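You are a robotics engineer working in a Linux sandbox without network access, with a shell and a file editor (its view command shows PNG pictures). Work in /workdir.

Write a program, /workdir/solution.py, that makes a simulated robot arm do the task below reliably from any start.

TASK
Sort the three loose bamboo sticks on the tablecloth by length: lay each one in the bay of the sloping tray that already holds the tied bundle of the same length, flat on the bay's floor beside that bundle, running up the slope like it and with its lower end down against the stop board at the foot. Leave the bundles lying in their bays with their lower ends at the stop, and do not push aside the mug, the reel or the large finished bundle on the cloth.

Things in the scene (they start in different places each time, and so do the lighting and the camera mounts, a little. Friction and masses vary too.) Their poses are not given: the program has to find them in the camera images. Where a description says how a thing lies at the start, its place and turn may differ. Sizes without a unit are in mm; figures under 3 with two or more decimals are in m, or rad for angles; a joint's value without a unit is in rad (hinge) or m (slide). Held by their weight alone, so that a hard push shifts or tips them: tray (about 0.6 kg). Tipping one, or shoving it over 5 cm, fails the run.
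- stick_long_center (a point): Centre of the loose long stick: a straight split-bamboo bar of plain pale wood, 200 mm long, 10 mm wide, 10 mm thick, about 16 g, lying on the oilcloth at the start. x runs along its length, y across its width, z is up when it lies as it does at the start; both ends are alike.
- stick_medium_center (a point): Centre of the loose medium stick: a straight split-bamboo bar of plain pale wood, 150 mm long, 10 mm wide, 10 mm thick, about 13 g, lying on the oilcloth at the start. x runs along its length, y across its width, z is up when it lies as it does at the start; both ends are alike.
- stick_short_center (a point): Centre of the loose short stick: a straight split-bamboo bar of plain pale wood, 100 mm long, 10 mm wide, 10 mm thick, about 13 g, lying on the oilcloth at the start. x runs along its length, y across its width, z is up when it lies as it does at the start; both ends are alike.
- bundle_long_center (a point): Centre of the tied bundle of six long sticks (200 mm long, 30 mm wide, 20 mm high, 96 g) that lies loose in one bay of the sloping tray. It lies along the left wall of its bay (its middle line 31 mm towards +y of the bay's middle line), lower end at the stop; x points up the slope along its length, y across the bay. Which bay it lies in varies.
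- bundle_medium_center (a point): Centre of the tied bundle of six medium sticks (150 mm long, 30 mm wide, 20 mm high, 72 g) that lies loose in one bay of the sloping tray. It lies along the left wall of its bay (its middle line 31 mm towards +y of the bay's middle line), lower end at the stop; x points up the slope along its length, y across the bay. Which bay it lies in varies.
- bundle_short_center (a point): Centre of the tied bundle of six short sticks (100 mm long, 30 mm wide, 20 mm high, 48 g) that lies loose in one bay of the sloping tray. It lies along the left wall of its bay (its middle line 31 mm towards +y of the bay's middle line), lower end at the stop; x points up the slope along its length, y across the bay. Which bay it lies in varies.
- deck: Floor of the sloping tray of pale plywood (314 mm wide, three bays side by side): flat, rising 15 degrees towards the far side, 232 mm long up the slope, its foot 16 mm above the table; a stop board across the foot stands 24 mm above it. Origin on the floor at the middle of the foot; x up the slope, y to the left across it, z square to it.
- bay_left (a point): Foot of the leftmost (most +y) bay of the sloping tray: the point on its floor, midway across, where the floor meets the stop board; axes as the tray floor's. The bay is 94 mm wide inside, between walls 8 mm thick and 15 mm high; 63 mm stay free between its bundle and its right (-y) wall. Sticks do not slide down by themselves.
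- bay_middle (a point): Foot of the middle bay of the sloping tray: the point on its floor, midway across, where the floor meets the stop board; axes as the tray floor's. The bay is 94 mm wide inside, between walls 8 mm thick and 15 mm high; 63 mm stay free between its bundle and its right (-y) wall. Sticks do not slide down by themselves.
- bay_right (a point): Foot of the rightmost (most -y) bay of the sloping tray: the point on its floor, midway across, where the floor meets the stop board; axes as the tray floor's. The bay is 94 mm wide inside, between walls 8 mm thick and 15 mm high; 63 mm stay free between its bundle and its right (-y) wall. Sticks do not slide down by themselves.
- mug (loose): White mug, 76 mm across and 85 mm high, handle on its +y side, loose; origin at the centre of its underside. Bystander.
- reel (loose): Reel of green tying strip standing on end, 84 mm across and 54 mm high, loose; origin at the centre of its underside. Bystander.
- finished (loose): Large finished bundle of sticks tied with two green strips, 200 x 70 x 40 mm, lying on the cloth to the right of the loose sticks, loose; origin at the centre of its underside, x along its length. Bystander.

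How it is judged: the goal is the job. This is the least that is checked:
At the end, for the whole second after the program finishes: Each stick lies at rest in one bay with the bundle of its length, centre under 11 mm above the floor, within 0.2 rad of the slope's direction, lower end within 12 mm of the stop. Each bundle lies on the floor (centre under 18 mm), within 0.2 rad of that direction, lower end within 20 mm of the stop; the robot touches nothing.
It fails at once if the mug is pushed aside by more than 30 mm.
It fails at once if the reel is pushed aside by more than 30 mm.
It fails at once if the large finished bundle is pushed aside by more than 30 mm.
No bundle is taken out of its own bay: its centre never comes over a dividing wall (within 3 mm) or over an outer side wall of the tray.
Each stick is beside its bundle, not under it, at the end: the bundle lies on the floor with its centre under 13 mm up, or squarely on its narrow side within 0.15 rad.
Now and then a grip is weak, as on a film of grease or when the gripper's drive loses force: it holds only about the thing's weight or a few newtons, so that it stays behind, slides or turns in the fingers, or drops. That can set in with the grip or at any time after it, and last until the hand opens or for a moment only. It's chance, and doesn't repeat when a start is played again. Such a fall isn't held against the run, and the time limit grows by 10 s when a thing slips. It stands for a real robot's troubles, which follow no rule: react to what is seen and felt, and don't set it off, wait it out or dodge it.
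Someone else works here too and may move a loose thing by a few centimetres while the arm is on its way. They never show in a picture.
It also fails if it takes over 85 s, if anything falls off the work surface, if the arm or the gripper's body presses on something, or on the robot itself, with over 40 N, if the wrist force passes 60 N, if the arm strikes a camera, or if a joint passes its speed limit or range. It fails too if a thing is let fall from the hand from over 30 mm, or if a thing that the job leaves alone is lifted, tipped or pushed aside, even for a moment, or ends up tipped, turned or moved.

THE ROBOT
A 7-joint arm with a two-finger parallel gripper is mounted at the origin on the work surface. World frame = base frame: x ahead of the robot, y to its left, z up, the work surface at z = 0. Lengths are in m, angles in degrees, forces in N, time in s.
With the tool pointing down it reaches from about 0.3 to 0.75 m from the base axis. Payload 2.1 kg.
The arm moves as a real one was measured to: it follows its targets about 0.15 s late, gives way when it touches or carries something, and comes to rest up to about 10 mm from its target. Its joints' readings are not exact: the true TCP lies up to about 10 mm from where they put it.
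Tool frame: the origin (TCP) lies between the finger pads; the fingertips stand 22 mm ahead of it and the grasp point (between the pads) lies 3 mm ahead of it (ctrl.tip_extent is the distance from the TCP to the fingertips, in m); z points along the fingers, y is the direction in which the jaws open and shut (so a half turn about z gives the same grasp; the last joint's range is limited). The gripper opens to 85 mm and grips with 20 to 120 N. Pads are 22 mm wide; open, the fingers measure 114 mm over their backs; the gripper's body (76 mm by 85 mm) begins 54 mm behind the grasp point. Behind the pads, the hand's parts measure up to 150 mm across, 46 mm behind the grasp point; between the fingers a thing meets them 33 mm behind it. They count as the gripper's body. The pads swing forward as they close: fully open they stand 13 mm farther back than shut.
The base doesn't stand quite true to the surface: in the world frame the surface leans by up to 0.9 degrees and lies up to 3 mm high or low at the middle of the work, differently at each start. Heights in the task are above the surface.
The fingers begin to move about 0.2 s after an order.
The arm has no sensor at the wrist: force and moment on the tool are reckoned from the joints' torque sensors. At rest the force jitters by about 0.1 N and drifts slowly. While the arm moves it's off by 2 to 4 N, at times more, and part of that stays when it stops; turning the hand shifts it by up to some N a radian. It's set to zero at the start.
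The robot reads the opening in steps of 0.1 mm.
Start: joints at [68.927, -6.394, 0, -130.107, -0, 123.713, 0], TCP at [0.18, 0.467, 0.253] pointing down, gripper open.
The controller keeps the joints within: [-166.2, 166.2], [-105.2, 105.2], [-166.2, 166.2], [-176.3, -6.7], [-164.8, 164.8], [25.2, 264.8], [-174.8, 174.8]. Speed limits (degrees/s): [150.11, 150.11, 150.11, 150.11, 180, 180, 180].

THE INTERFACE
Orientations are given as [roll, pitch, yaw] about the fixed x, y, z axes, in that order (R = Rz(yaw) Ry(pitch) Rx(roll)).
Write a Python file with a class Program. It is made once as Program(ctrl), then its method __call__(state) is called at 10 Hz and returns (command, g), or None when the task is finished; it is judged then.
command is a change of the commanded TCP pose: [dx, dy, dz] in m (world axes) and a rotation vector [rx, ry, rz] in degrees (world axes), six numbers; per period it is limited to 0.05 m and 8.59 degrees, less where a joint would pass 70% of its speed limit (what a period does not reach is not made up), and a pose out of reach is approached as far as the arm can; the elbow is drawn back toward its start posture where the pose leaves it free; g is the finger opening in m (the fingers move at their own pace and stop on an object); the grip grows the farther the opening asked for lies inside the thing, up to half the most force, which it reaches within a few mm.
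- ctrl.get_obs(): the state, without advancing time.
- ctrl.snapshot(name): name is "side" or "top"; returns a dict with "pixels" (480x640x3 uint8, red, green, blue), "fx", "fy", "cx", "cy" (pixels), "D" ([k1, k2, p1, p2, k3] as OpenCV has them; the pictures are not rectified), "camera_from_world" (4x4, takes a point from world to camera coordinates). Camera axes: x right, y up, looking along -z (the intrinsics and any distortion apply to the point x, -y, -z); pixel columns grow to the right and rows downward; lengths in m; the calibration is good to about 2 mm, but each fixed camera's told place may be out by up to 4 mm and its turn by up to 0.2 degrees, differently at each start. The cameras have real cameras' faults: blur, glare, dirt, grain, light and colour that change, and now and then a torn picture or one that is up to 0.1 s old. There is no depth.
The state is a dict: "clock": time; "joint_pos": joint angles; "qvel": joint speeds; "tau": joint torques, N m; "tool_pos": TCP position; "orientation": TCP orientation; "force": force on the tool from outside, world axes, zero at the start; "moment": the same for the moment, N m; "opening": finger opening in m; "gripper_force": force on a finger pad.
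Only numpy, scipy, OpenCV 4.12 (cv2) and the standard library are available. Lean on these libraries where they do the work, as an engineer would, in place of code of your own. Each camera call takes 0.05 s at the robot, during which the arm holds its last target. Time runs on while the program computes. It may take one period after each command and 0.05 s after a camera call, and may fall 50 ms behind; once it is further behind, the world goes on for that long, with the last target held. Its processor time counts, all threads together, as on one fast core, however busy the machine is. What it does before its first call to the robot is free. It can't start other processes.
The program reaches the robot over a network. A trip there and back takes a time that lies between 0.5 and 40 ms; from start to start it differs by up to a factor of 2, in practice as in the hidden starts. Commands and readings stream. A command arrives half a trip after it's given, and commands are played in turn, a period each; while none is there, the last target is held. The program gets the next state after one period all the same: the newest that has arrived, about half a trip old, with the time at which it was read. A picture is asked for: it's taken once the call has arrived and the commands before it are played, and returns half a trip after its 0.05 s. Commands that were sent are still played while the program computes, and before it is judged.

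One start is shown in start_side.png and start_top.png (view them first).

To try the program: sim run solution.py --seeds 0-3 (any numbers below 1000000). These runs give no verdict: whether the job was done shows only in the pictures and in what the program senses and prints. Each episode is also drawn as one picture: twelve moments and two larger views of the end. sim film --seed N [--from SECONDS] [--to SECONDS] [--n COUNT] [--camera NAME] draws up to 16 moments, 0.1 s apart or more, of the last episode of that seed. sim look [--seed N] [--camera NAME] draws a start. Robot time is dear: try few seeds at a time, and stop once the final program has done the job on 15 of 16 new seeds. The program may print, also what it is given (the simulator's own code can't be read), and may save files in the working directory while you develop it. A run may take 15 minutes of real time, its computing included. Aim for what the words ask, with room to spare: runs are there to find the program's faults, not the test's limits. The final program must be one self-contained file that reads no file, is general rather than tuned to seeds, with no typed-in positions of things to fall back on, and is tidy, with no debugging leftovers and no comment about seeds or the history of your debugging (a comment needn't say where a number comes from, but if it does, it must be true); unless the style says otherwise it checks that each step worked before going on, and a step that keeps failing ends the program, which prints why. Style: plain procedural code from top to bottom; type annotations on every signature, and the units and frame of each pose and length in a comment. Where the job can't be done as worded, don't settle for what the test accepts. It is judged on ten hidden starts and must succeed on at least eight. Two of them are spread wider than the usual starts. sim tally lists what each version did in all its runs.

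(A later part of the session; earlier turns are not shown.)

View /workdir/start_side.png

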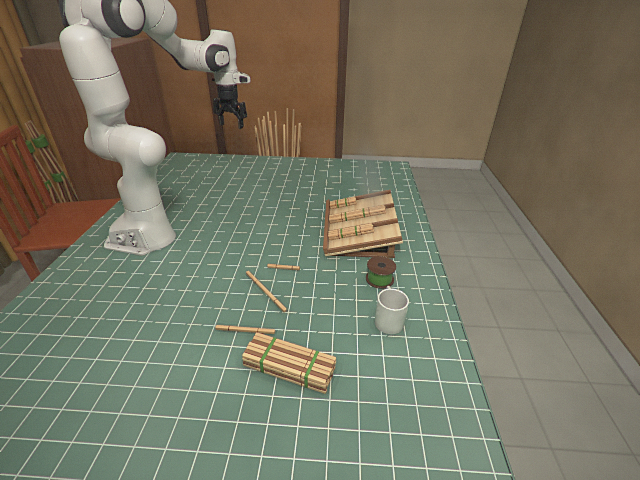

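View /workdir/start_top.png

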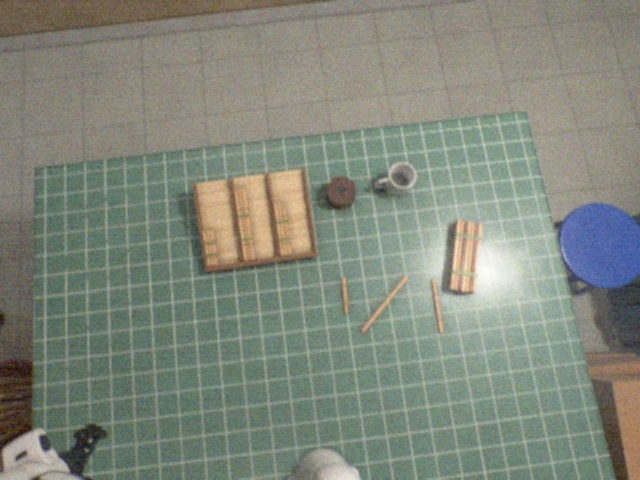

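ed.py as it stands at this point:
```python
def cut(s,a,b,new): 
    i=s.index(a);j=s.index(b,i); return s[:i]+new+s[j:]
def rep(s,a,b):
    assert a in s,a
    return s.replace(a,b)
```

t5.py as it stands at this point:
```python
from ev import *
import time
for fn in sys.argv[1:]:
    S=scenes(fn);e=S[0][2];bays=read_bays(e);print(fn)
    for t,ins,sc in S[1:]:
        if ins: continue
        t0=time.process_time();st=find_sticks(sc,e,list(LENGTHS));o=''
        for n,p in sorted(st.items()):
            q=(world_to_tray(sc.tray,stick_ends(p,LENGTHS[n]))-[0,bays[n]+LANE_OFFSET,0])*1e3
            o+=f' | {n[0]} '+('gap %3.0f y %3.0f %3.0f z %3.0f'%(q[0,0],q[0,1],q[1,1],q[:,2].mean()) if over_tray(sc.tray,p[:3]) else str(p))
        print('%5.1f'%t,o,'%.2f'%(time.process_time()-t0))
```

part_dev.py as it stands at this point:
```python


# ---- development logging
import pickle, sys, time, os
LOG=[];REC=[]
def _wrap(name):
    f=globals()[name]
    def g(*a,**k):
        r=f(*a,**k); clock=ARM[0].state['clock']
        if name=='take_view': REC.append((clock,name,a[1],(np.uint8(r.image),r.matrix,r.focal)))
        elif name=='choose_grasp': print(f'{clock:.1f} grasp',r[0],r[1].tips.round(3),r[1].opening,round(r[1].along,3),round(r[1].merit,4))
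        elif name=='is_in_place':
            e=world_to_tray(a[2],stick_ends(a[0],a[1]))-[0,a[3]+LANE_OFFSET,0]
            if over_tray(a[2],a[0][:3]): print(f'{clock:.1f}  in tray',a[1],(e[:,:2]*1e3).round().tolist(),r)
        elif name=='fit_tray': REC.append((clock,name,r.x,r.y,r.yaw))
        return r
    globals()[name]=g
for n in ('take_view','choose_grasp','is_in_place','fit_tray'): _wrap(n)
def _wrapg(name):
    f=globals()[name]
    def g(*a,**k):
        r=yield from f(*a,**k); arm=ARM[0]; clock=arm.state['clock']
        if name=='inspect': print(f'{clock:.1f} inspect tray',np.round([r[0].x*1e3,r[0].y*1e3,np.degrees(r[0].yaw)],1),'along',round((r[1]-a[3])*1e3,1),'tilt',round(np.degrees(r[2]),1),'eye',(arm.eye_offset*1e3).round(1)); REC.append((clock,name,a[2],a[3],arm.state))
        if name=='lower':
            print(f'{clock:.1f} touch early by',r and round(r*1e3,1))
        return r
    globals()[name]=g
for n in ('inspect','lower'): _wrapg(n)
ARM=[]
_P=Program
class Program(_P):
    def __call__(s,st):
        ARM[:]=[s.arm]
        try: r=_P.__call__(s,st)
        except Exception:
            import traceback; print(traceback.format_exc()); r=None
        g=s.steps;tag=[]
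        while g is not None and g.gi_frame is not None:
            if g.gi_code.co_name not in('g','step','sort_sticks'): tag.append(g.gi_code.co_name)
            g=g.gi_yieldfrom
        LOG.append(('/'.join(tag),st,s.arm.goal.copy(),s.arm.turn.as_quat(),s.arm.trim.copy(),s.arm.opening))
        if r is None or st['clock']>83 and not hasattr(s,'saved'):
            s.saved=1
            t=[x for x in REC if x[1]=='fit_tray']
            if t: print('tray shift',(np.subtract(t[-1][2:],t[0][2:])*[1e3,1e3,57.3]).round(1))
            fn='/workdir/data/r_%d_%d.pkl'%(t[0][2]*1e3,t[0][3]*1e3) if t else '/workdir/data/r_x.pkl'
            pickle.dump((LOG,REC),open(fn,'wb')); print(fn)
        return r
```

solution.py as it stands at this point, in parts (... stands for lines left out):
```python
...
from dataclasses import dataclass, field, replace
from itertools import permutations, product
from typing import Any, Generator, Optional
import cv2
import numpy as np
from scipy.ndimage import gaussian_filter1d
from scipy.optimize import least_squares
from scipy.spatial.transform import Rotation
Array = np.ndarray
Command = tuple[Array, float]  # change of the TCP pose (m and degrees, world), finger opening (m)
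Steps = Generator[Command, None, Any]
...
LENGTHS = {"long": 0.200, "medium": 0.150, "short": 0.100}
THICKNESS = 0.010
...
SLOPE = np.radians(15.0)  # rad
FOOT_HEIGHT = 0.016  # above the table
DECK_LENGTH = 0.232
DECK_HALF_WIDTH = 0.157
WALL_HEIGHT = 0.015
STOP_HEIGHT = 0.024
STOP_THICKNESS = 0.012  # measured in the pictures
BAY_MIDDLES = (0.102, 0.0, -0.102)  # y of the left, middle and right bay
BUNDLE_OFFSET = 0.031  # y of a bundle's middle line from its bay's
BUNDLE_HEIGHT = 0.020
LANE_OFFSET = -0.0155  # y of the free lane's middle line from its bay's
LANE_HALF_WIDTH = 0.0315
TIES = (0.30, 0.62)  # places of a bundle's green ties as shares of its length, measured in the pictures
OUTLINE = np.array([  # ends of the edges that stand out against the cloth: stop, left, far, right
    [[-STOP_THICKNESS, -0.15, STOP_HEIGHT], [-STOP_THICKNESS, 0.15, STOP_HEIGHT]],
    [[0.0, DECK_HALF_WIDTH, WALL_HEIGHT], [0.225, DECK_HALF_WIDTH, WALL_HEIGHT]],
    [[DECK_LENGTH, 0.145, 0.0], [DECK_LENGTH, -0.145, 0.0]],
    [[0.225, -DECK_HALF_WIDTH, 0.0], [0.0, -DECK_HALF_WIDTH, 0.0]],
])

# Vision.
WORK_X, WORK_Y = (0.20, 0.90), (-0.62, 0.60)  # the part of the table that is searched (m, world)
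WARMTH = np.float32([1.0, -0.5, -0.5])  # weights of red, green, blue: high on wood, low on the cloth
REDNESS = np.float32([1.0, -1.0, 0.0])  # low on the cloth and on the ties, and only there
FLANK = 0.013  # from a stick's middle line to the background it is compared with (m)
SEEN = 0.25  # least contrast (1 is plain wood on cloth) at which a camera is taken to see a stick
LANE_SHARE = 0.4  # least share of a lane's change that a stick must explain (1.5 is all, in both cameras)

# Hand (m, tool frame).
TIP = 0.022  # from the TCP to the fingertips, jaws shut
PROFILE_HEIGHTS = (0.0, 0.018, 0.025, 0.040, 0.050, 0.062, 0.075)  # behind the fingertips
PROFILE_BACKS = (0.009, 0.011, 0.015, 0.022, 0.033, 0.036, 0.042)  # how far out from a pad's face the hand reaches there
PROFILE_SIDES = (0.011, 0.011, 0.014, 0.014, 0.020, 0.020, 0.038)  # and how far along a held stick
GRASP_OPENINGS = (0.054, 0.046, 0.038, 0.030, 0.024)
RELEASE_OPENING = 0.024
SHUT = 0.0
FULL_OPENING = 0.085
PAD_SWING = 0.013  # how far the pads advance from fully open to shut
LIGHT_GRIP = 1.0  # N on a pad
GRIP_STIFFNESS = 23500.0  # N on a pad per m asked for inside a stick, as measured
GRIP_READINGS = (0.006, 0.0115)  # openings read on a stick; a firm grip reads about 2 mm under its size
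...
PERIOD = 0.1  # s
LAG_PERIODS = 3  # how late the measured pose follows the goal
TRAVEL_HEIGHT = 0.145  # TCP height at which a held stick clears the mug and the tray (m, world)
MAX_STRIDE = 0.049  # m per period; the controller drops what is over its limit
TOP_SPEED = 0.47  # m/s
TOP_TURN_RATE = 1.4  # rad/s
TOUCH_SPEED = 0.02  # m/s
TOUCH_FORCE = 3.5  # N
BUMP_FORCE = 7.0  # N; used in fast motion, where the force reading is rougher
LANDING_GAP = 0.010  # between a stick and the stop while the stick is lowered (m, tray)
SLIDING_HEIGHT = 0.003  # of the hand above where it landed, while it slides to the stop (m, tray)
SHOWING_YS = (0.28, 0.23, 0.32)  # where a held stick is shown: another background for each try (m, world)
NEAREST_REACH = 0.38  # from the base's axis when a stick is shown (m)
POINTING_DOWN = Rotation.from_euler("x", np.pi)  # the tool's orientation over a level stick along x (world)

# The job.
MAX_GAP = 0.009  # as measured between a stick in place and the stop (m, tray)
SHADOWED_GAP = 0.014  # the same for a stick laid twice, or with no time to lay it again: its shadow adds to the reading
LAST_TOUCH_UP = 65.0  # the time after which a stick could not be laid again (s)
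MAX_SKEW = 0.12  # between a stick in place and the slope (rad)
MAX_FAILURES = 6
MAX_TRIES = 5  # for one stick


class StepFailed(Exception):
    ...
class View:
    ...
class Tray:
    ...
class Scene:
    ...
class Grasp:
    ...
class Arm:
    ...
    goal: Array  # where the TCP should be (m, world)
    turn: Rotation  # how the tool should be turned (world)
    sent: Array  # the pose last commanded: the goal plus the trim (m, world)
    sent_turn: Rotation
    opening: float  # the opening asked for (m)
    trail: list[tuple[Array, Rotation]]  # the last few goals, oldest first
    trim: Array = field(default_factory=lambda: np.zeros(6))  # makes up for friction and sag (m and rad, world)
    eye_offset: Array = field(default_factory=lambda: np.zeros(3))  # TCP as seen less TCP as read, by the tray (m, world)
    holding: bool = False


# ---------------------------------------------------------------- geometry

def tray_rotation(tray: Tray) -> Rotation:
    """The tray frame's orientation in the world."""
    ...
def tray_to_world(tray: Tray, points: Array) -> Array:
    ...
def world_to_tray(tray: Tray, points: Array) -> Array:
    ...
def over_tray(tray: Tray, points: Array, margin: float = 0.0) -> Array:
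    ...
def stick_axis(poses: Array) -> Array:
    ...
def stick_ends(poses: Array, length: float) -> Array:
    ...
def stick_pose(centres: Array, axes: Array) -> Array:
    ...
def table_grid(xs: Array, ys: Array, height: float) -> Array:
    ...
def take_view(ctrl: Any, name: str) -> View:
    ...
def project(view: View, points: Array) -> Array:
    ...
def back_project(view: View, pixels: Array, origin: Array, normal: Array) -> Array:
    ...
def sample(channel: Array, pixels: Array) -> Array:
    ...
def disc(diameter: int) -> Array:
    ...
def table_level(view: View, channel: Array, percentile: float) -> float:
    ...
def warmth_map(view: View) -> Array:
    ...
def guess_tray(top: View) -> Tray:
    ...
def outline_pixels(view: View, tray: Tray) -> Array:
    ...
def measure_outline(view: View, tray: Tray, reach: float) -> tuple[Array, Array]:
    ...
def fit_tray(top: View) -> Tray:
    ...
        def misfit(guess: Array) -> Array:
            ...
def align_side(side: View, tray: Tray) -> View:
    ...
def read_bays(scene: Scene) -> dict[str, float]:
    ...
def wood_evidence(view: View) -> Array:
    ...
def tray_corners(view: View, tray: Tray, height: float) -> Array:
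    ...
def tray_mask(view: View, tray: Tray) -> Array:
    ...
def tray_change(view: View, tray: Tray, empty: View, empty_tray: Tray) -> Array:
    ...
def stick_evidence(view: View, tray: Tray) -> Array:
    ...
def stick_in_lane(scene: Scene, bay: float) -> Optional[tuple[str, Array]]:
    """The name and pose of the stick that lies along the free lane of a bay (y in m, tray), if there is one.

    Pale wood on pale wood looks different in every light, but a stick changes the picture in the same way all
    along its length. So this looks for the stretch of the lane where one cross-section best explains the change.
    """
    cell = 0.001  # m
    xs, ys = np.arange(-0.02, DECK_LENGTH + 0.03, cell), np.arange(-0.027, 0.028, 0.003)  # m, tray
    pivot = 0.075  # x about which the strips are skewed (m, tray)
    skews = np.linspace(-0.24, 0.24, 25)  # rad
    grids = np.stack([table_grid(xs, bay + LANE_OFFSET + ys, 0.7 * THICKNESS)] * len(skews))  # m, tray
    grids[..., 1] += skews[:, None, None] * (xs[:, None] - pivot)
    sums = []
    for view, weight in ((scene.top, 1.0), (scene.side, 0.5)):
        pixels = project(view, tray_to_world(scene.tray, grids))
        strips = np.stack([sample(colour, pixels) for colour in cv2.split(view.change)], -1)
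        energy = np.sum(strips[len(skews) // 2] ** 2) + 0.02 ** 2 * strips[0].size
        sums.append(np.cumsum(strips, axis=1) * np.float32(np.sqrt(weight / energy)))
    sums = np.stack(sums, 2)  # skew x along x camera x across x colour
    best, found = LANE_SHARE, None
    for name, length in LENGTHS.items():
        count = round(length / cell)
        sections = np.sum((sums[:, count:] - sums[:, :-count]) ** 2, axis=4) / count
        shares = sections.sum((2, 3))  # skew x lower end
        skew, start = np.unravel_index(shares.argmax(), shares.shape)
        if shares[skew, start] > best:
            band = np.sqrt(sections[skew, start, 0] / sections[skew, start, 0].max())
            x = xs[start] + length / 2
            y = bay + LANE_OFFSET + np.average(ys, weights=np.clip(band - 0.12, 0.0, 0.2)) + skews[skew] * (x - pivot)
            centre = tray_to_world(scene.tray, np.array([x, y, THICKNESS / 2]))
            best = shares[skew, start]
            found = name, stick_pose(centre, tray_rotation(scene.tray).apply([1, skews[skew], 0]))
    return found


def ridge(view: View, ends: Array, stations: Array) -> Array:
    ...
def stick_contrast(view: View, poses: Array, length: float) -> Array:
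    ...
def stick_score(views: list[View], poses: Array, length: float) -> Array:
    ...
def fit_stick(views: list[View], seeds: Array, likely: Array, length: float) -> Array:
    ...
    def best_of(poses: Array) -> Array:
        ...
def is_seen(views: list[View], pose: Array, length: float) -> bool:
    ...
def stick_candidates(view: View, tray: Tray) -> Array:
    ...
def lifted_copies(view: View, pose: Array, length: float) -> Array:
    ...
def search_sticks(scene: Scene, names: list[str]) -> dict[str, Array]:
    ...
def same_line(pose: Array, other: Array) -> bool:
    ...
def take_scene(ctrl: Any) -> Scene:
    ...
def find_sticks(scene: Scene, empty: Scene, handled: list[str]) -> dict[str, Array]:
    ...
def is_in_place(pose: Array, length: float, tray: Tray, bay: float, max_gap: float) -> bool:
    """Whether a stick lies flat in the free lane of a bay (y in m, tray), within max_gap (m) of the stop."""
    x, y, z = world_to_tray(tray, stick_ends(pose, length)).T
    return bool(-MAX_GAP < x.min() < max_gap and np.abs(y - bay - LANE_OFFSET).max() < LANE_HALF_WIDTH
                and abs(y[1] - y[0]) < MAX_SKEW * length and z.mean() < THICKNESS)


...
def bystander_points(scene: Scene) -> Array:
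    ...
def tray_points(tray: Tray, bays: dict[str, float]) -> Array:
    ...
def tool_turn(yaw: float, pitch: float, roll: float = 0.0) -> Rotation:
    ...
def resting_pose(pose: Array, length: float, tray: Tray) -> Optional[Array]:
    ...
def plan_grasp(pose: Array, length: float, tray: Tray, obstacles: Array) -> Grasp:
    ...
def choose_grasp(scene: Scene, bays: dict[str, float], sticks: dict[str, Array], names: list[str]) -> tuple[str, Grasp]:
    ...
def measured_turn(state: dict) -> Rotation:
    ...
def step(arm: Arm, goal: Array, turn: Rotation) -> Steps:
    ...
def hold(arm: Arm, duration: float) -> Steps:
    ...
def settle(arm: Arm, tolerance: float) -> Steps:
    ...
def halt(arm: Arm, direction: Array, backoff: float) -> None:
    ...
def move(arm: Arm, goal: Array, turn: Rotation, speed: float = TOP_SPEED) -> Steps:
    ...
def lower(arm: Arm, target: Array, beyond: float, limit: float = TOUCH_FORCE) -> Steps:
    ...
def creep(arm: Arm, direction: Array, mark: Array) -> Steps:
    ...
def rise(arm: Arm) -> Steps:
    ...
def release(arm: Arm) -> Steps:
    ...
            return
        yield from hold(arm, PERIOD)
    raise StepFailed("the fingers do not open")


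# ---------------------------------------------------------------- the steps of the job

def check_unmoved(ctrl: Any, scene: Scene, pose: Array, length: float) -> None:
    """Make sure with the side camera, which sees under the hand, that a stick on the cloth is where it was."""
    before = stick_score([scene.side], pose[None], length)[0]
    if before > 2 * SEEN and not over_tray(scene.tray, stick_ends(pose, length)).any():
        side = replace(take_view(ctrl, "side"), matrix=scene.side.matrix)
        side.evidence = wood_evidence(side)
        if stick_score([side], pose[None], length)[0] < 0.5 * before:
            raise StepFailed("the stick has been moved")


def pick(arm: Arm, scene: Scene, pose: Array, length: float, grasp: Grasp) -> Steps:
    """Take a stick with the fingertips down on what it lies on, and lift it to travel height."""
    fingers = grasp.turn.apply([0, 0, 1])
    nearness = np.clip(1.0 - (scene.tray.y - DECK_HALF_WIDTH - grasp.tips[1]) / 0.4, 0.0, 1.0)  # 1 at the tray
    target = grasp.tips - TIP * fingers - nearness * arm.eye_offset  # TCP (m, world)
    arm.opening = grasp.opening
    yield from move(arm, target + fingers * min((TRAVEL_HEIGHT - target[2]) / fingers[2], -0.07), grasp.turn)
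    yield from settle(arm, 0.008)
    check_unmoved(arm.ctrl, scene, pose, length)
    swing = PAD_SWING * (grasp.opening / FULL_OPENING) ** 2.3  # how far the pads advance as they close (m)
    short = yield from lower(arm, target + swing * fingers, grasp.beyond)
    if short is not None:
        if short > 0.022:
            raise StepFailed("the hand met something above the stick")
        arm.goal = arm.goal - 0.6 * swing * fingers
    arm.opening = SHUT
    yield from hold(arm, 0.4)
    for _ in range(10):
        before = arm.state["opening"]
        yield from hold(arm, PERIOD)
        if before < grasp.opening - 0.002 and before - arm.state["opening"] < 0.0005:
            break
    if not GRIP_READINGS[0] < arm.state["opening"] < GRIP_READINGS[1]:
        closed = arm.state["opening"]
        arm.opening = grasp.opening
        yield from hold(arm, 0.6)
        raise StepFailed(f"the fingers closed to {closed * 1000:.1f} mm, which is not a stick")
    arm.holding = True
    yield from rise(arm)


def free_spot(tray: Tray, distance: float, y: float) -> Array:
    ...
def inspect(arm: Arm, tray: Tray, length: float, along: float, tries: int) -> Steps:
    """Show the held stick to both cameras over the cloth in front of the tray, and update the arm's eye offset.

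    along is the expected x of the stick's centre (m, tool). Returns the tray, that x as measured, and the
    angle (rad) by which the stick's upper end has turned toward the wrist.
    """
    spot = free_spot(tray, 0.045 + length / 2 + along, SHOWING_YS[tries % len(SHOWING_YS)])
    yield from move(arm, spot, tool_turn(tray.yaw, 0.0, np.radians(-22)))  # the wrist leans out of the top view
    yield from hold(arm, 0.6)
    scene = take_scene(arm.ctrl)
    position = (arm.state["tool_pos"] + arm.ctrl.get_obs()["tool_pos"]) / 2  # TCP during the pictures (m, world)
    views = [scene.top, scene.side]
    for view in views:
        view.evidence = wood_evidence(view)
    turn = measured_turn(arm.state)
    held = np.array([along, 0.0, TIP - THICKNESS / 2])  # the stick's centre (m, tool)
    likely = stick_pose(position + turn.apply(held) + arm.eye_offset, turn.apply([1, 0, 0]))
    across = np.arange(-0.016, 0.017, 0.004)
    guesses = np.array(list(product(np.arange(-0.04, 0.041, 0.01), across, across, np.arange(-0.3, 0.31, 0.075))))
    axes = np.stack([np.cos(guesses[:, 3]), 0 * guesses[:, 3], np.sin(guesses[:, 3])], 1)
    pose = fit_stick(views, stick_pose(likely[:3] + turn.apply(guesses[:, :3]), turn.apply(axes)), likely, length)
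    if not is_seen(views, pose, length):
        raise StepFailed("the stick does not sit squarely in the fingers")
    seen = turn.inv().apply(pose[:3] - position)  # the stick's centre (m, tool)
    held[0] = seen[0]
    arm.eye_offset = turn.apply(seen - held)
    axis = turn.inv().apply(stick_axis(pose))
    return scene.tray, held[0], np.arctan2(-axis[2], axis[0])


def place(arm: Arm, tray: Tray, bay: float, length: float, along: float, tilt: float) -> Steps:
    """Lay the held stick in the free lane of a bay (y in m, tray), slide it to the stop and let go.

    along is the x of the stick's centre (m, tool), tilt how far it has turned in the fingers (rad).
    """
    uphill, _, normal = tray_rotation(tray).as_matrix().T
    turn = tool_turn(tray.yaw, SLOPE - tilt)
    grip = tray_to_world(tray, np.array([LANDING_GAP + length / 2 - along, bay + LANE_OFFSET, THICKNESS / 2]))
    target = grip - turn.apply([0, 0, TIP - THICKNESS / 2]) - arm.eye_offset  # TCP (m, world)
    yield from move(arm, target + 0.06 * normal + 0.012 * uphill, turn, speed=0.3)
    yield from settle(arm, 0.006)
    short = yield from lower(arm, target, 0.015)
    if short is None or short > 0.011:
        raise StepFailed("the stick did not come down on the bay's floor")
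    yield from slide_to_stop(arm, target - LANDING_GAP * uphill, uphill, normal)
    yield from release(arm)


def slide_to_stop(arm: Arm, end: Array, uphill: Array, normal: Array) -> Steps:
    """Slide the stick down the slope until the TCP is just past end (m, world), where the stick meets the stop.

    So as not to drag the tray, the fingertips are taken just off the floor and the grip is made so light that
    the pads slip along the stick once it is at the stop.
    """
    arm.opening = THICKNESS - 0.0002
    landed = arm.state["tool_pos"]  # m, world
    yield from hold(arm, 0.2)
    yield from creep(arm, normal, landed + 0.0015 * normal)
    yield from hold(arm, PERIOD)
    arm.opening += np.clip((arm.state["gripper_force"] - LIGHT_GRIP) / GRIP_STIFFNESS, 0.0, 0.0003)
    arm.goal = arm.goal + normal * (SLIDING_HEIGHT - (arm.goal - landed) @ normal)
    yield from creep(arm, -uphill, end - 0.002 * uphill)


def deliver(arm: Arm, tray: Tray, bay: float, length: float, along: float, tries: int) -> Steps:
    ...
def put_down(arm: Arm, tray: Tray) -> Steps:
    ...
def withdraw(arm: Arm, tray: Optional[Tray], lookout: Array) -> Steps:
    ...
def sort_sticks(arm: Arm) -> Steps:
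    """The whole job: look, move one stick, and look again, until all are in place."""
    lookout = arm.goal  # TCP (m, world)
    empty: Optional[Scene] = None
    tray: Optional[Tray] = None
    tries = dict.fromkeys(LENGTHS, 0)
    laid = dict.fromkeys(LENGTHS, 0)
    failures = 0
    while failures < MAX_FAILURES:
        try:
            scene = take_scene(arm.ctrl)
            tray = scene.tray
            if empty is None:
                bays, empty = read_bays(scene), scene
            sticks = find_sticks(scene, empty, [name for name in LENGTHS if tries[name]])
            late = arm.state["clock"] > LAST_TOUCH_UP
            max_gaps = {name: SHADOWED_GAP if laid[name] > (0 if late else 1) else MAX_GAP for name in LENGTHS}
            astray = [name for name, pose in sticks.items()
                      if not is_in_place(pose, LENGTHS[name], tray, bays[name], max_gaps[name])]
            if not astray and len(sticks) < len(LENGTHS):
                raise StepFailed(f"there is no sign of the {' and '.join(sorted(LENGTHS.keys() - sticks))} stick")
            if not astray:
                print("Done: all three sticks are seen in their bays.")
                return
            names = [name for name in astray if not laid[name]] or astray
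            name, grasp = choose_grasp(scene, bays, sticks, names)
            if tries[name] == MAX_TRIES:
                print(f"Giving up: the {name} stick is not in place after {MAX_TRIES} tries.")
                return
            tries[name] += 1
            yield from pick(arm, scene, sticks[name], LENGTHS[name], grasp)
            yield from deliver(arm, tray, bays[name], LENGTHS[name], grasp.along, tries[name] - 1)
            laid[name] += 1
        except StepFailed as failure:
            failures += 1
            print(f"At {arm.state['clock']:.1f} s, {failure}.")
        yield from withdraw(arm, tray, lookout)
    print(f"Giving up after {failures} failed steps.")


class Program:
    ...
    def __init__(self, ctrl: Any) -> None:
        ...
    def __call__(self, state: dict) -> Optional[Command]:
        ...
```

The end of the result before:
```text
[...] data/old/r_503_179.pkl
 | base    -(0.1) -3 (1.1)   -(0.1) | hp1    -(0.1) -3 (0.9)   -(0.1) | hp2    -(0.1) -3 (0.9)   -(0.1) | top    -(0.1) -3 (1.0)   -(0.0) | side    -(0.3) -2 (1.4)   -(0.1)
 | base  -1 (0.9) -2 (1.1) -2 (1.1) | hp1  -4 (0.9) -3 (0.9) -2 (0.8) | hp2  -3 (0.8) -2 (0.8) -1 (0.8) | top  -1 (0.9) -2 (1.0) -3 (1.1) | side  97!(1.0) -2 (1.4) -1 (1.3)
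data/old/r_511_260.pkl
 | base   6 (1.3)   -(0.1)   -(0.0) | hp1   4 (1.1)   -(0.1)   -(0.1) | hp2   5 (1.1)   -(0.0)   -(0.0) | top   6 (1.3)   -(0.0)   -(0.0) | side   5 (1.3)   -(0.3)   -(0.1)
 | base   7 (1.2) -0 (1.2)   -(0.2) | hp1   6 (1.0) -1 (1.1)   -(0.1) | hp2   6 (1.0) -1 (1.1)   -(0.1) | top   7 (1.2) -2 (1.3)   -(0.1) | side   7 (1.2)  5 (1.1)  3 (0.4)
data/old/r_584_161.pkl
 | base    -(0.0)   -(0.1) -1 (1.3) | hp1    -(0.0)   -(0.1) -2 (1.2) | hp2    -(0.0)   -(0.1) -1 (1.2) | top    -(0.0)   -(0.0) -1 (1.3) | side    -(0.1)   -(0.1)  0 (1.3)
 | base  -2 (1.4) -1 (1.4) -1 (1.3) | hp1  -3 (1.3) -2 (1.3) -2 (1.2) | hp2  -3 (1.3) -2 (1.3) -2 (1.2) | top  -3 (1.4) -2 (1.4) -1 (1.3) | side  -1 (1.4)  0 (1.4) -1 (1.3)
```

```bash
cd /workdir; python3 - <<'E'
from ed import *
s=open('solution.py').read()
s=rep(s,"for view, weight in ((scene.top, 1.0), (scene.side, 0.5)):","for view, weight, blur in ((scene.top, 1.0, 1.7), (scene.side, 0.5, 4.0)):")
s=rep(s,"        energy =","        strips -= gaussian_filter1d(strips, blur, axis=2)  # the stick's edges count, not its shadow\n        energy =")
s=rep(s,"0.02 ** 2 * strips","0.01 ** 2 * strips")
s=rep(s,"LANE_SHARE = 0.4 ","LANE_SHARE = 0.42 ")
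s=cut(s,'MAX_GAP =','LAST_TOUCH_UP','''MAX_GAP = 0.007  # as measured between a stick in place and the stop (m, tray)
LOOSE_GAP = 0.010  # the same for a stick that has been laid twice, or when there is no time to lay it again
''').replace("SHADOWED_GAP","LOOSE_GAP")
s=rep(s,"-MAX_GAP < x.min()","-STOP_THICKNESS < x.min()")
s=rep(s,"SLIDING_HEIGHT = 0.003  # of the hand above where it landed, while it slides to the stop","SLIDING_HEIGHT = 0.005  # of the hand's goal above where it landed, while it slides to the stop")
s=rep(s,"end - 0.002 * uphill)\n","end - 0.002 * uphill)\n    arm.goal = arm.goal - (SLIDING_HEIGHT - 0.001) * normal\n")
s=rep(s,"lower(arm, target, 0.015)\n    if short is None or short > 0.011","lower(arm, target, 0.018)\n    if short is None or short > 0.016")
s=cut(s,'def check_unmoved(','    arm.opening = grasp.opening','''def glance(ctrl: Any, scene: Scene) -> View:
    """A new picture from the side camera, which sees under the hand, calibrated like the scene's."""
    side = replace(take_view(ctrl, "side"), matrix=scene.side.matrix)
    side.evidence = wood_evidence(side)
    return side


def check_unmoved(ctrl: Any, scene: Scene, pose: Array, length: float) -> None:
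    """Make sure that a stick on the cloth is still where the scene shows it."""
    before = stick_score([scene.side], pose[None], length)[0]
    if before > 2 * SEEN and stick_score([glance(ctrl, scene)], pose[None], length)[0] < 0.5 * before:
        raise StepFailed("the stick has been moved")


def learn_cloth_offset(arm: Arm, scene: Scene, pose: Array, length: float) -> None:
    """The closing fingers have drawn a stick to their middle: correct the arm's cloth offset by where it is now."""
    across = tool_turn(pose[3], 0.0).apply([0, 1, 0])  # world
    shifts = np.arange(-0.03, 0.03, 0.001)  # m
    poses = pose + shifts[:, None] * [*across, 0, 0]
    before, after = (gaussian_filter1d(stick_contrast(view, poses, length)[:, 0], 2.0)
                     for view in (scene.side, glance(arm.ctrl, scene)))
    if min(before.max(), after.max()) > SEEN:
        shift = shifts[after.argmax()] - shifts[before.argmax()]
        error = (pose[:3] - arm.state["tool_pos"] - arm.cloth_offset) @ across + shift  # m
        arm.cloth_offset += 0.8 * np.clip(error, -0.015, 0.015) * across


def pick(arm: Arm, scene: Scene, pose: Array, length: float, grasp: Grasp) -> Steps:
    """Take a stick with the fingertips down on what it lies on, and lift it to travel height."""
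    fingers = grasp.turn.apply([0, 0, 1])
    by_tray = grasp.tips[1] > scene.tray.y - DECK_HALF_WIDTH or over_tray(scene.tray, grasp.tips)
    on_cloth = not over_tray(scene.tray, stick_ends(pose, length)).any()
    target = grasp.tips - TIP * fingers - (arm.tray_offset if by_tray else arm.cloth_offset)  # TCP (m, world)
''')
s=rep(s,"    check_unmoved(arm.ctrl","    if on_cloth:\n        check_unmoved(arm.ctrl")
s=rep(s,"    arm.holding = True\n","    arm.holding = True\n    if on_cloth and not by_tray:\n        learn_cloth_offset(arm, scene, pose, length)\n")
s=cut(s,"    eye_offset: Array","    holding: bool",'''    # The TCP as the cameras see it less the TCP as the robot reads it (m, world), by the tray and among the sticks.
    tray_offset: Array = field(default_factory=lambda: np.zeros(3))
    cloth_offset: Array = field(default_factory=lambda: np.zeros(3))
''').replace("eye_offset","tray_offset").replace("eye offset","tray offset")
open('solution.py','w').write(s)
d=open('part_dev.py').read()
d=d.replace("eye_offset","tray_offset").replace("        elif name=='fit_tray'","        elif name=='learn_cloth_offset': print(f'{clock:.1f} cloth offset',(a[0].cloth_offset*1e3).round(1))\n        elif name=='fit_tray'").replace("'fit_tray'): _wrap","'fit_tray','learn_cloth_offset'): _wrap")
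open('part_dev.py','w').write(d)
E
python3 t5.py data/r_*.pkl data/old/r_[45][38]*; mv data/r_* data/old; cat solution.py part_dev.py > dev.py; sim run dev.py --seeds 8-13
```

```text
data/r_430_269.pkl
 18.8  | l [ 0.61 -0.22  0.01 -0.56 -0.02] | m gap   0 y  -4  -7 z   5 | s [ 0.52 -0.23  0.01 -0.35 -0.05] 0.72
 38.2  | l gap   3 y  -4  -8 z   5 | m gap   2 y  -5  -8 z   5 | s [ 0.52 -0.23  0.01 -0.35 -0.05] 0.63
 55.7  | l gap   4 y  -4  -8 z   5 | m gap   1 y  -5  -8 z   5 | s gap   2 y  -8 -12 z   5 0.61
data/r_433_266.pkl
 17.1  | l [ 0.59 -0.29 -0.   -1.03  0.01] | m gap  -6 y  -3  -6 z   5 | s [ 0.66 -0.25  0.   -0.84  0.01] 0.87
 36.5  | l gap  -4 y  -8 -12 z   5 | m gap  -5 y  -4  -7 z   5 | s [ 0.66 -0.25  0.   -0.84  0.01] 0.71
 56.0  | l gap  -4 y  -8 -12 z   5 | m gap  -6 y  -4  -7 z   5 | s gap  -3 y  -8 -10 z   5 0.55
data/r_472_137.pkl
 18.9  | l [ 0.54 -0.2   0.   -1.08 -0.02] | m [ 0.48 -0.39  0.   -0.34  0.03] | s gap  -2 y -11  -9 z   5 0.85
 39.2  | l gap  -2 y  -2  -6 z   5 | m [ 0.48 -0.39  0.   -0.34  0.05] | s gap  -2 y -10 -10 z   5 0.81
 58.7  | l gap  -2 y  -2  -6 z   5 | m gap  -3 y  -8 -11 z   5 | s gap  -2 y -11  -9 z   5 0.67
data/r_519_278.pkl
 18.5  | l gap  -2 y  -5  -9 z   5 | m [ 0.53 -0.38  0.01 -0.22  0.01] | s [ 0.46 -0.23  0.01  0.01  0.03] 0.60
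 36.4  | l gap  -2 y  -4  -8 z   5 | m [ 0.53 -0.38  0.01 -0.23  0.01] | s gap  -2 y  -3  -5 z   5 0.54
 55.7  | l gap  -2 y  -4  -8 z   5 | m gap  -3 y   1  -2 z   5 | s gap  -2 y  -2  -4 z   5 0.56
data/old/r_430_269.pkl
 19.5  | l [ 0.61 -0.22  0.01 -0.57 -0.02] | m gap  12 y  -7  -4 z   5 | s [ 0.52 -0.23  0.01 -0.35 -0.06] 0.74
 38.7  | l gap   6 y  -5  -9 z   5 | m gap  12 y  -7  -4 z   5 | s [ 0.52 -0.23  0.01 -0.35 -0.06] 0.65
 57.0  | l gap   6 y  -6 -10 z   5 | m gap  12 y  -7  -4 z   5 | s gap   1 y  -9 -13 z   5 0.47
 74.2  | l [ 0.26  0.35  0.01 -0.19 -0.02] | m gap  12 y  -8  -5 z   5 | s gap   4 y -11 -13 z   5 0.63
data/old/r_438_270.pkl
 16.6  | l [ 0.51 -0.16  0.01  0.8   0.  ] | m [ 0.45 -0.38  0.01 -1.53 -0.02] | s [ 0.28  0.31  0.    0.02 -0.02] 0.93
 26.6  | l [ 0.51 -0.16  0.01  0.78 -0.01] | m [ 0.45 -0.38  0.01 -1.53 -0.03] | s [0.28 0.31 0.   0.01 0.  ] 0.83
 45.9  | l gap  -2 y -10 -10 z   5 | m [ 0.45 -0.38  0.01 -1.53 -0.03] | s [ 0.28  0.31  0.    0.01 -0.01] 0.66
 65.8  | l gap  -1 y -10 -10 z   5 | m gap  -1 y  -3  -6 z   5 | s [ 0.28  0.31  0.    0.01 -0.01] 0.64
 81.7  | l gap  -1 y -10 -10 z   5 | m gap  -1 y  -3  -6 z   5 | s gap   0 y -10 -10 z   5 0.50
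data/old/r_584_161.pkl
 18.4  | l [ 0.62 -0.32  0.   -0.71  0.01] | m [ 0.56 -0.04  0.   -0.57  0.01] | s gap  -1 y -12 -14 z   5 0.84
 38.1  | l [ 0.62 -0.32  0.   -0.71  0.01] | m gap  -2 y -12 -12 z   5 | s gap  -1 y -13 -13 z   5 0.72
 58.5  | l gap  -3 y -13 -13 z   5 | m gap  -2 y -12 -12 z   5 | s gap  -2 y -12 -14 z   5 0.49
seed 8: ran (66.33 s, 1.61 s of it while the program computed)
  peaks (forces smoothed over 0.04 s; joint_speed as a share of its limit): {'wrist_N': 25.96, 'joint_speed': 0.56}; upsets: ['stick_long was moved 16 mm at 2.5 s']
  printed:
    0.0 grasp long [ 0.463 -0.202 -0.   ] 0.054 -0.0 0.022
    5.2 touch early by 5.5
    5.9 cloth offset [-2.5  3.3 -0. ]
    9.7 inspect tray [415.6 170.5   4.7] along 5.0 tilt -2.7 eye [ 0.2 -1.9 -2.8]
    13.7 touch early by 1.6
    18.5  in tray 0.2 [[0.0, 7.0], [200.0, -1.0]] True
    18.5 grasp medium [ 0.422 -0.072 -0.   ] 0.054 -0.0 0.022
    23.7 touch early by 4.6
    24.4 cloth offset [-2.5  3.4 -0. ]
    At 25.2 s, the stick slipped out of the fingers.
    28.4  in tray 0.2 [[0.0, 6.0], [200.0, -2.0]] True
    28.4 grasp medium [ 0.422 -0.069  0.   ] 0.054 -0.0 0.022
    33.4 touch early by 4.6
    34.1 cloth offset [-2.7  2.9 -0. ]
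    37.3 inspect tray [415.6 170.4   4.7] along -9.9 tilt -2.5 eye [ 0.1 -0.9 -3.3]
    41.1 touch early by 2.5
    46.1  in tray 0.2 [[-1.0, 7.0], [199.0, -1.0]] True
    46.1  in tray 0.15 [[-3.0, 3.0], [147.0, -3.0]] True
    46.1 grasp short [ 0.448 -0.328  0.   ] 0.054 -0.0 0.0188
    51.6 touch early by 6.5
    52.3 cloth offset [-2.7  4.  -0. ]
    56.4 inspect tray [415.9 170.4   4.8] along -9.5 tilt -3.6 eye [ 0.1 -1.5 -2.2]
    59.9 touch early by 3.3
    64.5  in tray 0.1 [[-2.0, -2.0], [98.0, -4.0]] True
    64.5  in tray 0.2 [[-1.0, 6.0], [199.0, -2.0]] True
    64.5  in tray 0.15 [[-3.0, 1.0], [147.0, -5.0]] True
    Done: all three sticks are seen in their bays.
    tray shift [0.2 0.1 0.1]
    /workdir/data/r_415_170.pkl
seed 9: ran (57.83 s, 1.53 s of it while the program computed)
  peaks (forces smoothed over 0.04 s; joint_speed as a share of its limit): {'wrist_N': 17.99, 'joint_speed': 0.55}; upsets: ['stick_long was moved 22 mm at 3.1 s']
  printed:
    0.0 grasp short [ 0.585 -0.269  0.   ] 0.054 -0.0 0.022
    5.7 touch early by 6.3
    6.4 cloth offset [0. 0. 0.]
    10.5 inspect tray [494.5 242.4   4.6] along -10.5 tilt -3.6 eye [-0.   0.5  1. ]
    13.9 touch early by 6.8
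    19.0  in tray 0.1 [[-3.0, -8.0], [97.0, -10.0]] True
    19.0 grasp medium [ 0.577 -0.03   0.   ] 0.054 -0.0 0.022
    24.3 touch early by 4.4
    25.0 cloth offset [ 1.7  0.3 -0. ]
    28.4 inspect tray [494.8 242.2   4.8] along 3.5 tilt 1.4 eye [-0.   0.3  0. ]
    32.2 touch early by 5.1
    37.2  in tray 0.15 [[-2.0, -5.0], [148.0, -8.0]] True
    37.2  in tray 0.1 [[-3.0, -8.0], [97.0, -10.0]] True
    37.2 grasp long [ 0.468 -0.276  0.   ] 0.054 -0.0 0.022
    42.8 touch early by 6.6
    43.5 cloth offset [ 0.3  0.6 -0. ]
    47.8 inspect tray [494.7 241.7   4.9] along -9.0 tilt -3.4 eye [ 0.  -0.3  1. ]
    51.2 touch early by 5.9
    56.0  in tray 0.2 [[-3.0, -10.0], [197.0, -10.0]] True
    56.0  in tray 0.15 [[-3.0, -6.0], [147.0, -9.0]] True
    56.0  in tray 0.1 [[-3.0, -9.0], [97.0, -11.0]] True
    Done: all three sticks are seen in their bays.
    tray shift [ 0.2 -0.2  0.1]
    /workdir/data/r_494_242.pkl
seed 10: ran (59.91 s, 2.7 s of it while the program computed)
  peaks (forces smoothed over 0.04 s; joint_speed as a share of its limit): {'wrist_N': 22.75, 'joint_speed': 0.52}
  printed:
    0.0 grasp medium [ 0.473 -0.11   0.   ] 0.054 -0.0 0.022
    5.0 touch early by 6.8
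    5.7 cloth offset [-0. -0.  0.]
    9.1 inspect tray [432.8 258.8  -6.2] along -4.8 tilt -0.2 eye [-0.  -0.5 -5.9]
    12.9 touch early by 1.6
    17.8  in tray 0.15 [[-2.0, -11.0], [148.0, -14.0]] True
    17.8 grasp short [ 0.493 -0.285  0.   ] 0.054 -0.0 0.022
    23.8 touch early by 6.2
    24.5 cloth offset [-0. -0.  0.]
    28.9 inspect tray [433.2 258.9  -6.2] along -12.1 tilt -3.4 eye [ 0.  -0.2 -5.9]
    32.3 touch early by 5.4
    36.9  in tray 0.1 [[-1.0, -11.0], [99.0, -11.0]] True
    36.9  in tray 0.15 [[-1.0, -10.0], [149.0, -13.0]] True
    36.9 grasp long [ 0.561 -0.024  0.   ] 0.054 -0.02 0.0196
    41.7 touch early by 7.0
    42.4 cloth offset [-0.5 -0.4  0. ]
    45.8 inspect tray [432.9 258.7  -6.1] along -2.9 tilt -0.0 eye [-0.1 -0.6 -5.4]
    49.4 touch early by 3.1
    54.0  in tray 0.1 [[-1.0, -12.0], [99.0, -10.0]] True
    54.0  in tray 0.15 [[-2.0, -10.0], [148.0, -13.0]] True
    At 54.0 s, there is no sign of the long stick.
    54.8  in tray 0.1 [[-1.0, -12.0], [99.0, -10.0]] True
    54.8  in tray 0.15 [[-2.0, -10.0], [148.0, -13.0]] True
    At 54.8 s, there is no sign of the long stick.
    55.6  in tray 0.1 [[-1.0, -12.0], [99.0, -10.0]] True
    55.6  in tray 0.15 [[-2.0, -10.0], [148.0, -13.0]] True
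    At 55.6 s, there is no sign of the long stick.
    56.4  in tray 0.1 [[-1.0, -12.0], [99.0, -10.0]] True
    56.4  in tray 0.15 [[-2.0, -10.0], [148.0, -13.0]] True
    At 56.4 s, there is no sign of the long stick.
    57.1  in tray 0.1 [[-0.0, -11.0], [100.0, -11.0]] True
    57.1  in tray 0.15 [[-2.0, -10.0], [148.0, -13.0]] True
    At 57.1 s, there is no sign of the long stick.
    57.9  in tray 0.1 [[-1.0, -12.0], [99.0, -10.0]] True
    57.9  in tray 0.15 [[-2.0, -10.0], [148.0, -13.0]] True
    At 57.9 s, there is no sign of the long stick.
    Giving up after 6 failed steps.
    tray shift [0.2 0.  0.1]
    /workdir/data/r_433_258.pkl
seed 11: stopped at 95.01 s: out of time (95.01 s, 1.91 s of it while the program computed)
  peaks (forces smoothed over 0.04 s; joint_speed as a share of its limit): {'wrist_N': 17.16, 'joint_speed': 0.55}
  printed:
    0.0 grasp long [ 0.583 -0.206  0.   ] 0.054 -0.0 0.022
    5.6 touch early by 4.3
    6.3 cloth offset [ 0.7  6.8 -0. ]
    10.1 inspect tray [444.  100.7  -8. ] along -6.1 tilt -0.7 eye [-0.4 -2.6 -0. ]
    14.3 touch early by -0.1
    19.5  in tray 0.2 [[-1.0, 6.0], [199.0, 6.0]] True
    19.5 grasp short [ 0.416 -0.319  0.   ] 0.054 -0.0 0.022
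    25.6 touch early by 2.7
    26.2 cloth offset [-3.1  7.8 -0. ]
    30.7 inspect tray [444.3 100.4  -7.9] along -5.4 tilt -1.8 eye [-0.4 -3.  -0.1]
    34.8 touch early by -1.3
    39.8  in tray 0.2 [[-4.0, -2.0], [196.0, -2.0]] True
    39.8  in tray 0.1 [[33.0, -34.0], [132.0, -31.0]] False
    39.8 grasp medium [ 0.366 -0.216  0.   ] 0.054 -0.0 0.022
    45.5 touch early by 1.2
    46.2 cloth offset [-3.4  5.6 -0. ]
    At 46.9 s, the stick slipped out of the fingers.
    50.5  in tray 0.2 [[-4.0, 1.0], [196.0, 1.0]] True
    50.5  in tray 0.1 [[32.0, -32.0], [132.0, -34.0]] False
    50.5 grasp medium [ 0.368 -0.223  0.   ] 0.054 -0.0 0.022
    56.0 touch early by 1.3
    56.7 cloth offset [-3.4  5.8 -0. ]
    60.2 inspect tray [445.3 100.5  -7.8] along -12.7 tilt -1.3 eye [-0.2 -1.4 -2.1]
    64.1 touch early by -3.1
    69.1  in tray 0.2 [[-3.0, -0.0], [197.0, -0.0]] True
    69.1  in tray 0.1 [[10.0, -36.0], [110.0, -35.0]] False
    69.1 grasp short [0.471 0.045 0.044] 0.024 0.02 -0.0041
    73.6 touch early by -1.5
    At 74.7 s, the fingers closed to 0.0 mm, which is not a stick.
    77.6  in tray 0.1 [[107.0, -134.0], [207.0, -141.0]] False
    77.6  in tray 0.2 [[-5.0, 72.0], [195.0, 64.0]] False
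    77.6 grasp short [ 0.571 -0.069  0.075] 0.054 -0.0 0.022
    82.6 touch early by None
    tray shift [ 3.1  2.9 -0. ]
    /workdir/data/r_443_100.pkl
    At 83.9 s, the fingers closed to 5.4 mm, which is not a stick.
    87.1  in tray 0.2 [[-3.0, 7.0], [197.0, 7.0]] True
    87.1  in tray 0.1 [[109.0, -131.0], [207.0, -139.0]] False
    87.1 grasp medium [ 0.747  0.036 -0.   ] 0.046 -0.04 0.0131
    92.5 touch early by 2.9
    At 93.8 s, the fingers closed to 0.0 mm, which is not a stick.
seed 12: ran (68.66 s, 1.95 s of it while the program computed)
  peaks (forces smoothed over 0.04 s; joint_speed as a share of its limit): {'wrist_N': 16.78, 'joint_speed': 0.52}
  printed:
    0.0 grasp short [ 0.454 -0.092  0.   ] 0.054 -0.0 0.022
    5.2 touch early by 5.0
    5.9 cloth offset [-0.3  5.  -0. ]
    9.2 inspect tray [482.8 177.9  -5.4] along -7.3 tilt -0.2 eye [ 0.   0.5 -2.2]
    12.9 touch early by 1.4
    17.8  in tray 0.1 [[-1.0, 3.0], [99.0, 1.0]] True
    17.8 grasp medium [ 0.541 -0.249  0.   ] 0.054 -0.0 0.022
    23.3 touch early by 8.5
    24.0 cloth offset [-1.6  7.3 -0. ]
    At 24.8 s, the stick slipped out of the fingers.
    28.6  in tray 0.1 [[-1.0, 3.0], [99.0, 1.0]] True
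    28.6 grasp medium [ 0.542 -0.246  0.   ] 0.054 -0.0 0.022
    34.0 touch early by 8.5
    34.7 cloth offset [-2.1  8.  -0. ]
    38.5 inspect tray [482.8 178.2  -5.5] along -10.6 tilt -1.9 eye [ 0.1  1.  -1.7]
    42.4 touch early by 3.2
    47.5  in tray 0.1 [[0.0, 3.0], [100.0, 1.0]] True
    47.5  in tray 0.15 [[-1.0, 9.0], [149.0, 6.0]] True
    47.5 grasp long [ 0.65  -0.156  0.   ] 0.03 -0.0 0.0092
    53.2 touch early by 9.0
    53.7 cloth offset [-3.1  8.2 -0. ]
    57.9 inspect tray [482.8 178.1  -5.4] along -8.4 tilt -3.6 eye [ 0.   0.1 -1.7]
    61.9 touch early by 2.9
    66.8  in tray 0.2 [[3.0, 1.0], [203.0, -3.0]] True
    66.8  in tray 0.1 [[-1.0, 2.0], [99.0, 0.0]] True
    66.8  in tray 0.15 [[-1.0, 10.0], [149.0, 7.0]] True
    Done: all three sticks are seen in their bays.
    tray shift [0.3 0.  0. ]
    /workdir/data/r_482_178.pkl
seed 13: ran (56.38 s, 1.21 s of it while the program computed)
  peaks (forces smoothed over 0.04 s; joint_speed as a share of its limit): {'wrist_N': 26.84, 'joint_speed': 0.42}; upsets: ['stick_long was moved 32 mm at 2.3 s']
  printed:
    0.0 grasp short [ 0.424 -0.118 -0.   ] 0.054 -0.0 0.022
    5.0 touch early by 5.3
    5.7 cloth offset [ 1.6  1.1 -0. ]
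    9.1 inspect tray [476.8 229.6  -4. ] along -1.5 tilt -0.7 eye [ 0.2  2.2 -4.7]
    12.9 touch early by 1.4
    17.8  in tray 0.1 [[-2.0, -14.0], [98.0, -12.0]] True
    17.8 grasp medium [ 0.382 -0.282  0.   ] 0.054 -0.0 0.022
    23.0 touch early by 5.6
    23.7 cloth offset [ 2.2  5.  -0. ]
    27.5 inspect tray [476.7 230.   -4.1] along -6.5 tilt -2.6 eye [ 0.2  2.9 -4.7]
    31.1 touch early by 2.5
    36.0  in tray 0.15 [[-1.0, -11.0], [149.0, -14.0]] True
    36.0  in tray 0.1 [[-3.0, -13.0], [97.0, -11.0]] True
    36.0 grasp long [ 0.632 -0.125 -0.   ] 0.054 0.02 0.0196
    41.3 touch early by 5.7
    42.0 cloth offset [ 2.8  6.3 -0. ]
    45.8 inspect tray [476.8 230.4  -4.1] along -3.4 tilt -1.2 eye [ 0.1  1.7 -3.7]
    49.7 touch early by 3.8
    54.6  in tray 0.2 [[-2.0, -9.0], [198.0, -17.0]] True
    54.6  in tray 0.15 [[-1.0, -11.0], [149.0, -14.0]] True
    54.6  in tray 0.1 [[-3.0, -12.0], [97.0, -12.0]] True
    Done: all three sticks are seen in their bays.
    tray shift [ 0.1 -0.2  0.1]
    /workdir/data/r_476_230.pkl
seed 8 drawn, picture: /workdir/pics/film_27_8.png
seed 9 drawn, picture: /workdir/pics/film_27_9.png
seed 10 drawn, picture: /workdir/pics/film_27_10.png
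seed 11 drawn, picture: /workdir/pics/film_27_11.png
seed 12 drawn, picture: /workdir/pics/film_27_12.png
seed 13 drawn, picture: /workdir/pics/film_27_13.png
6 run
```

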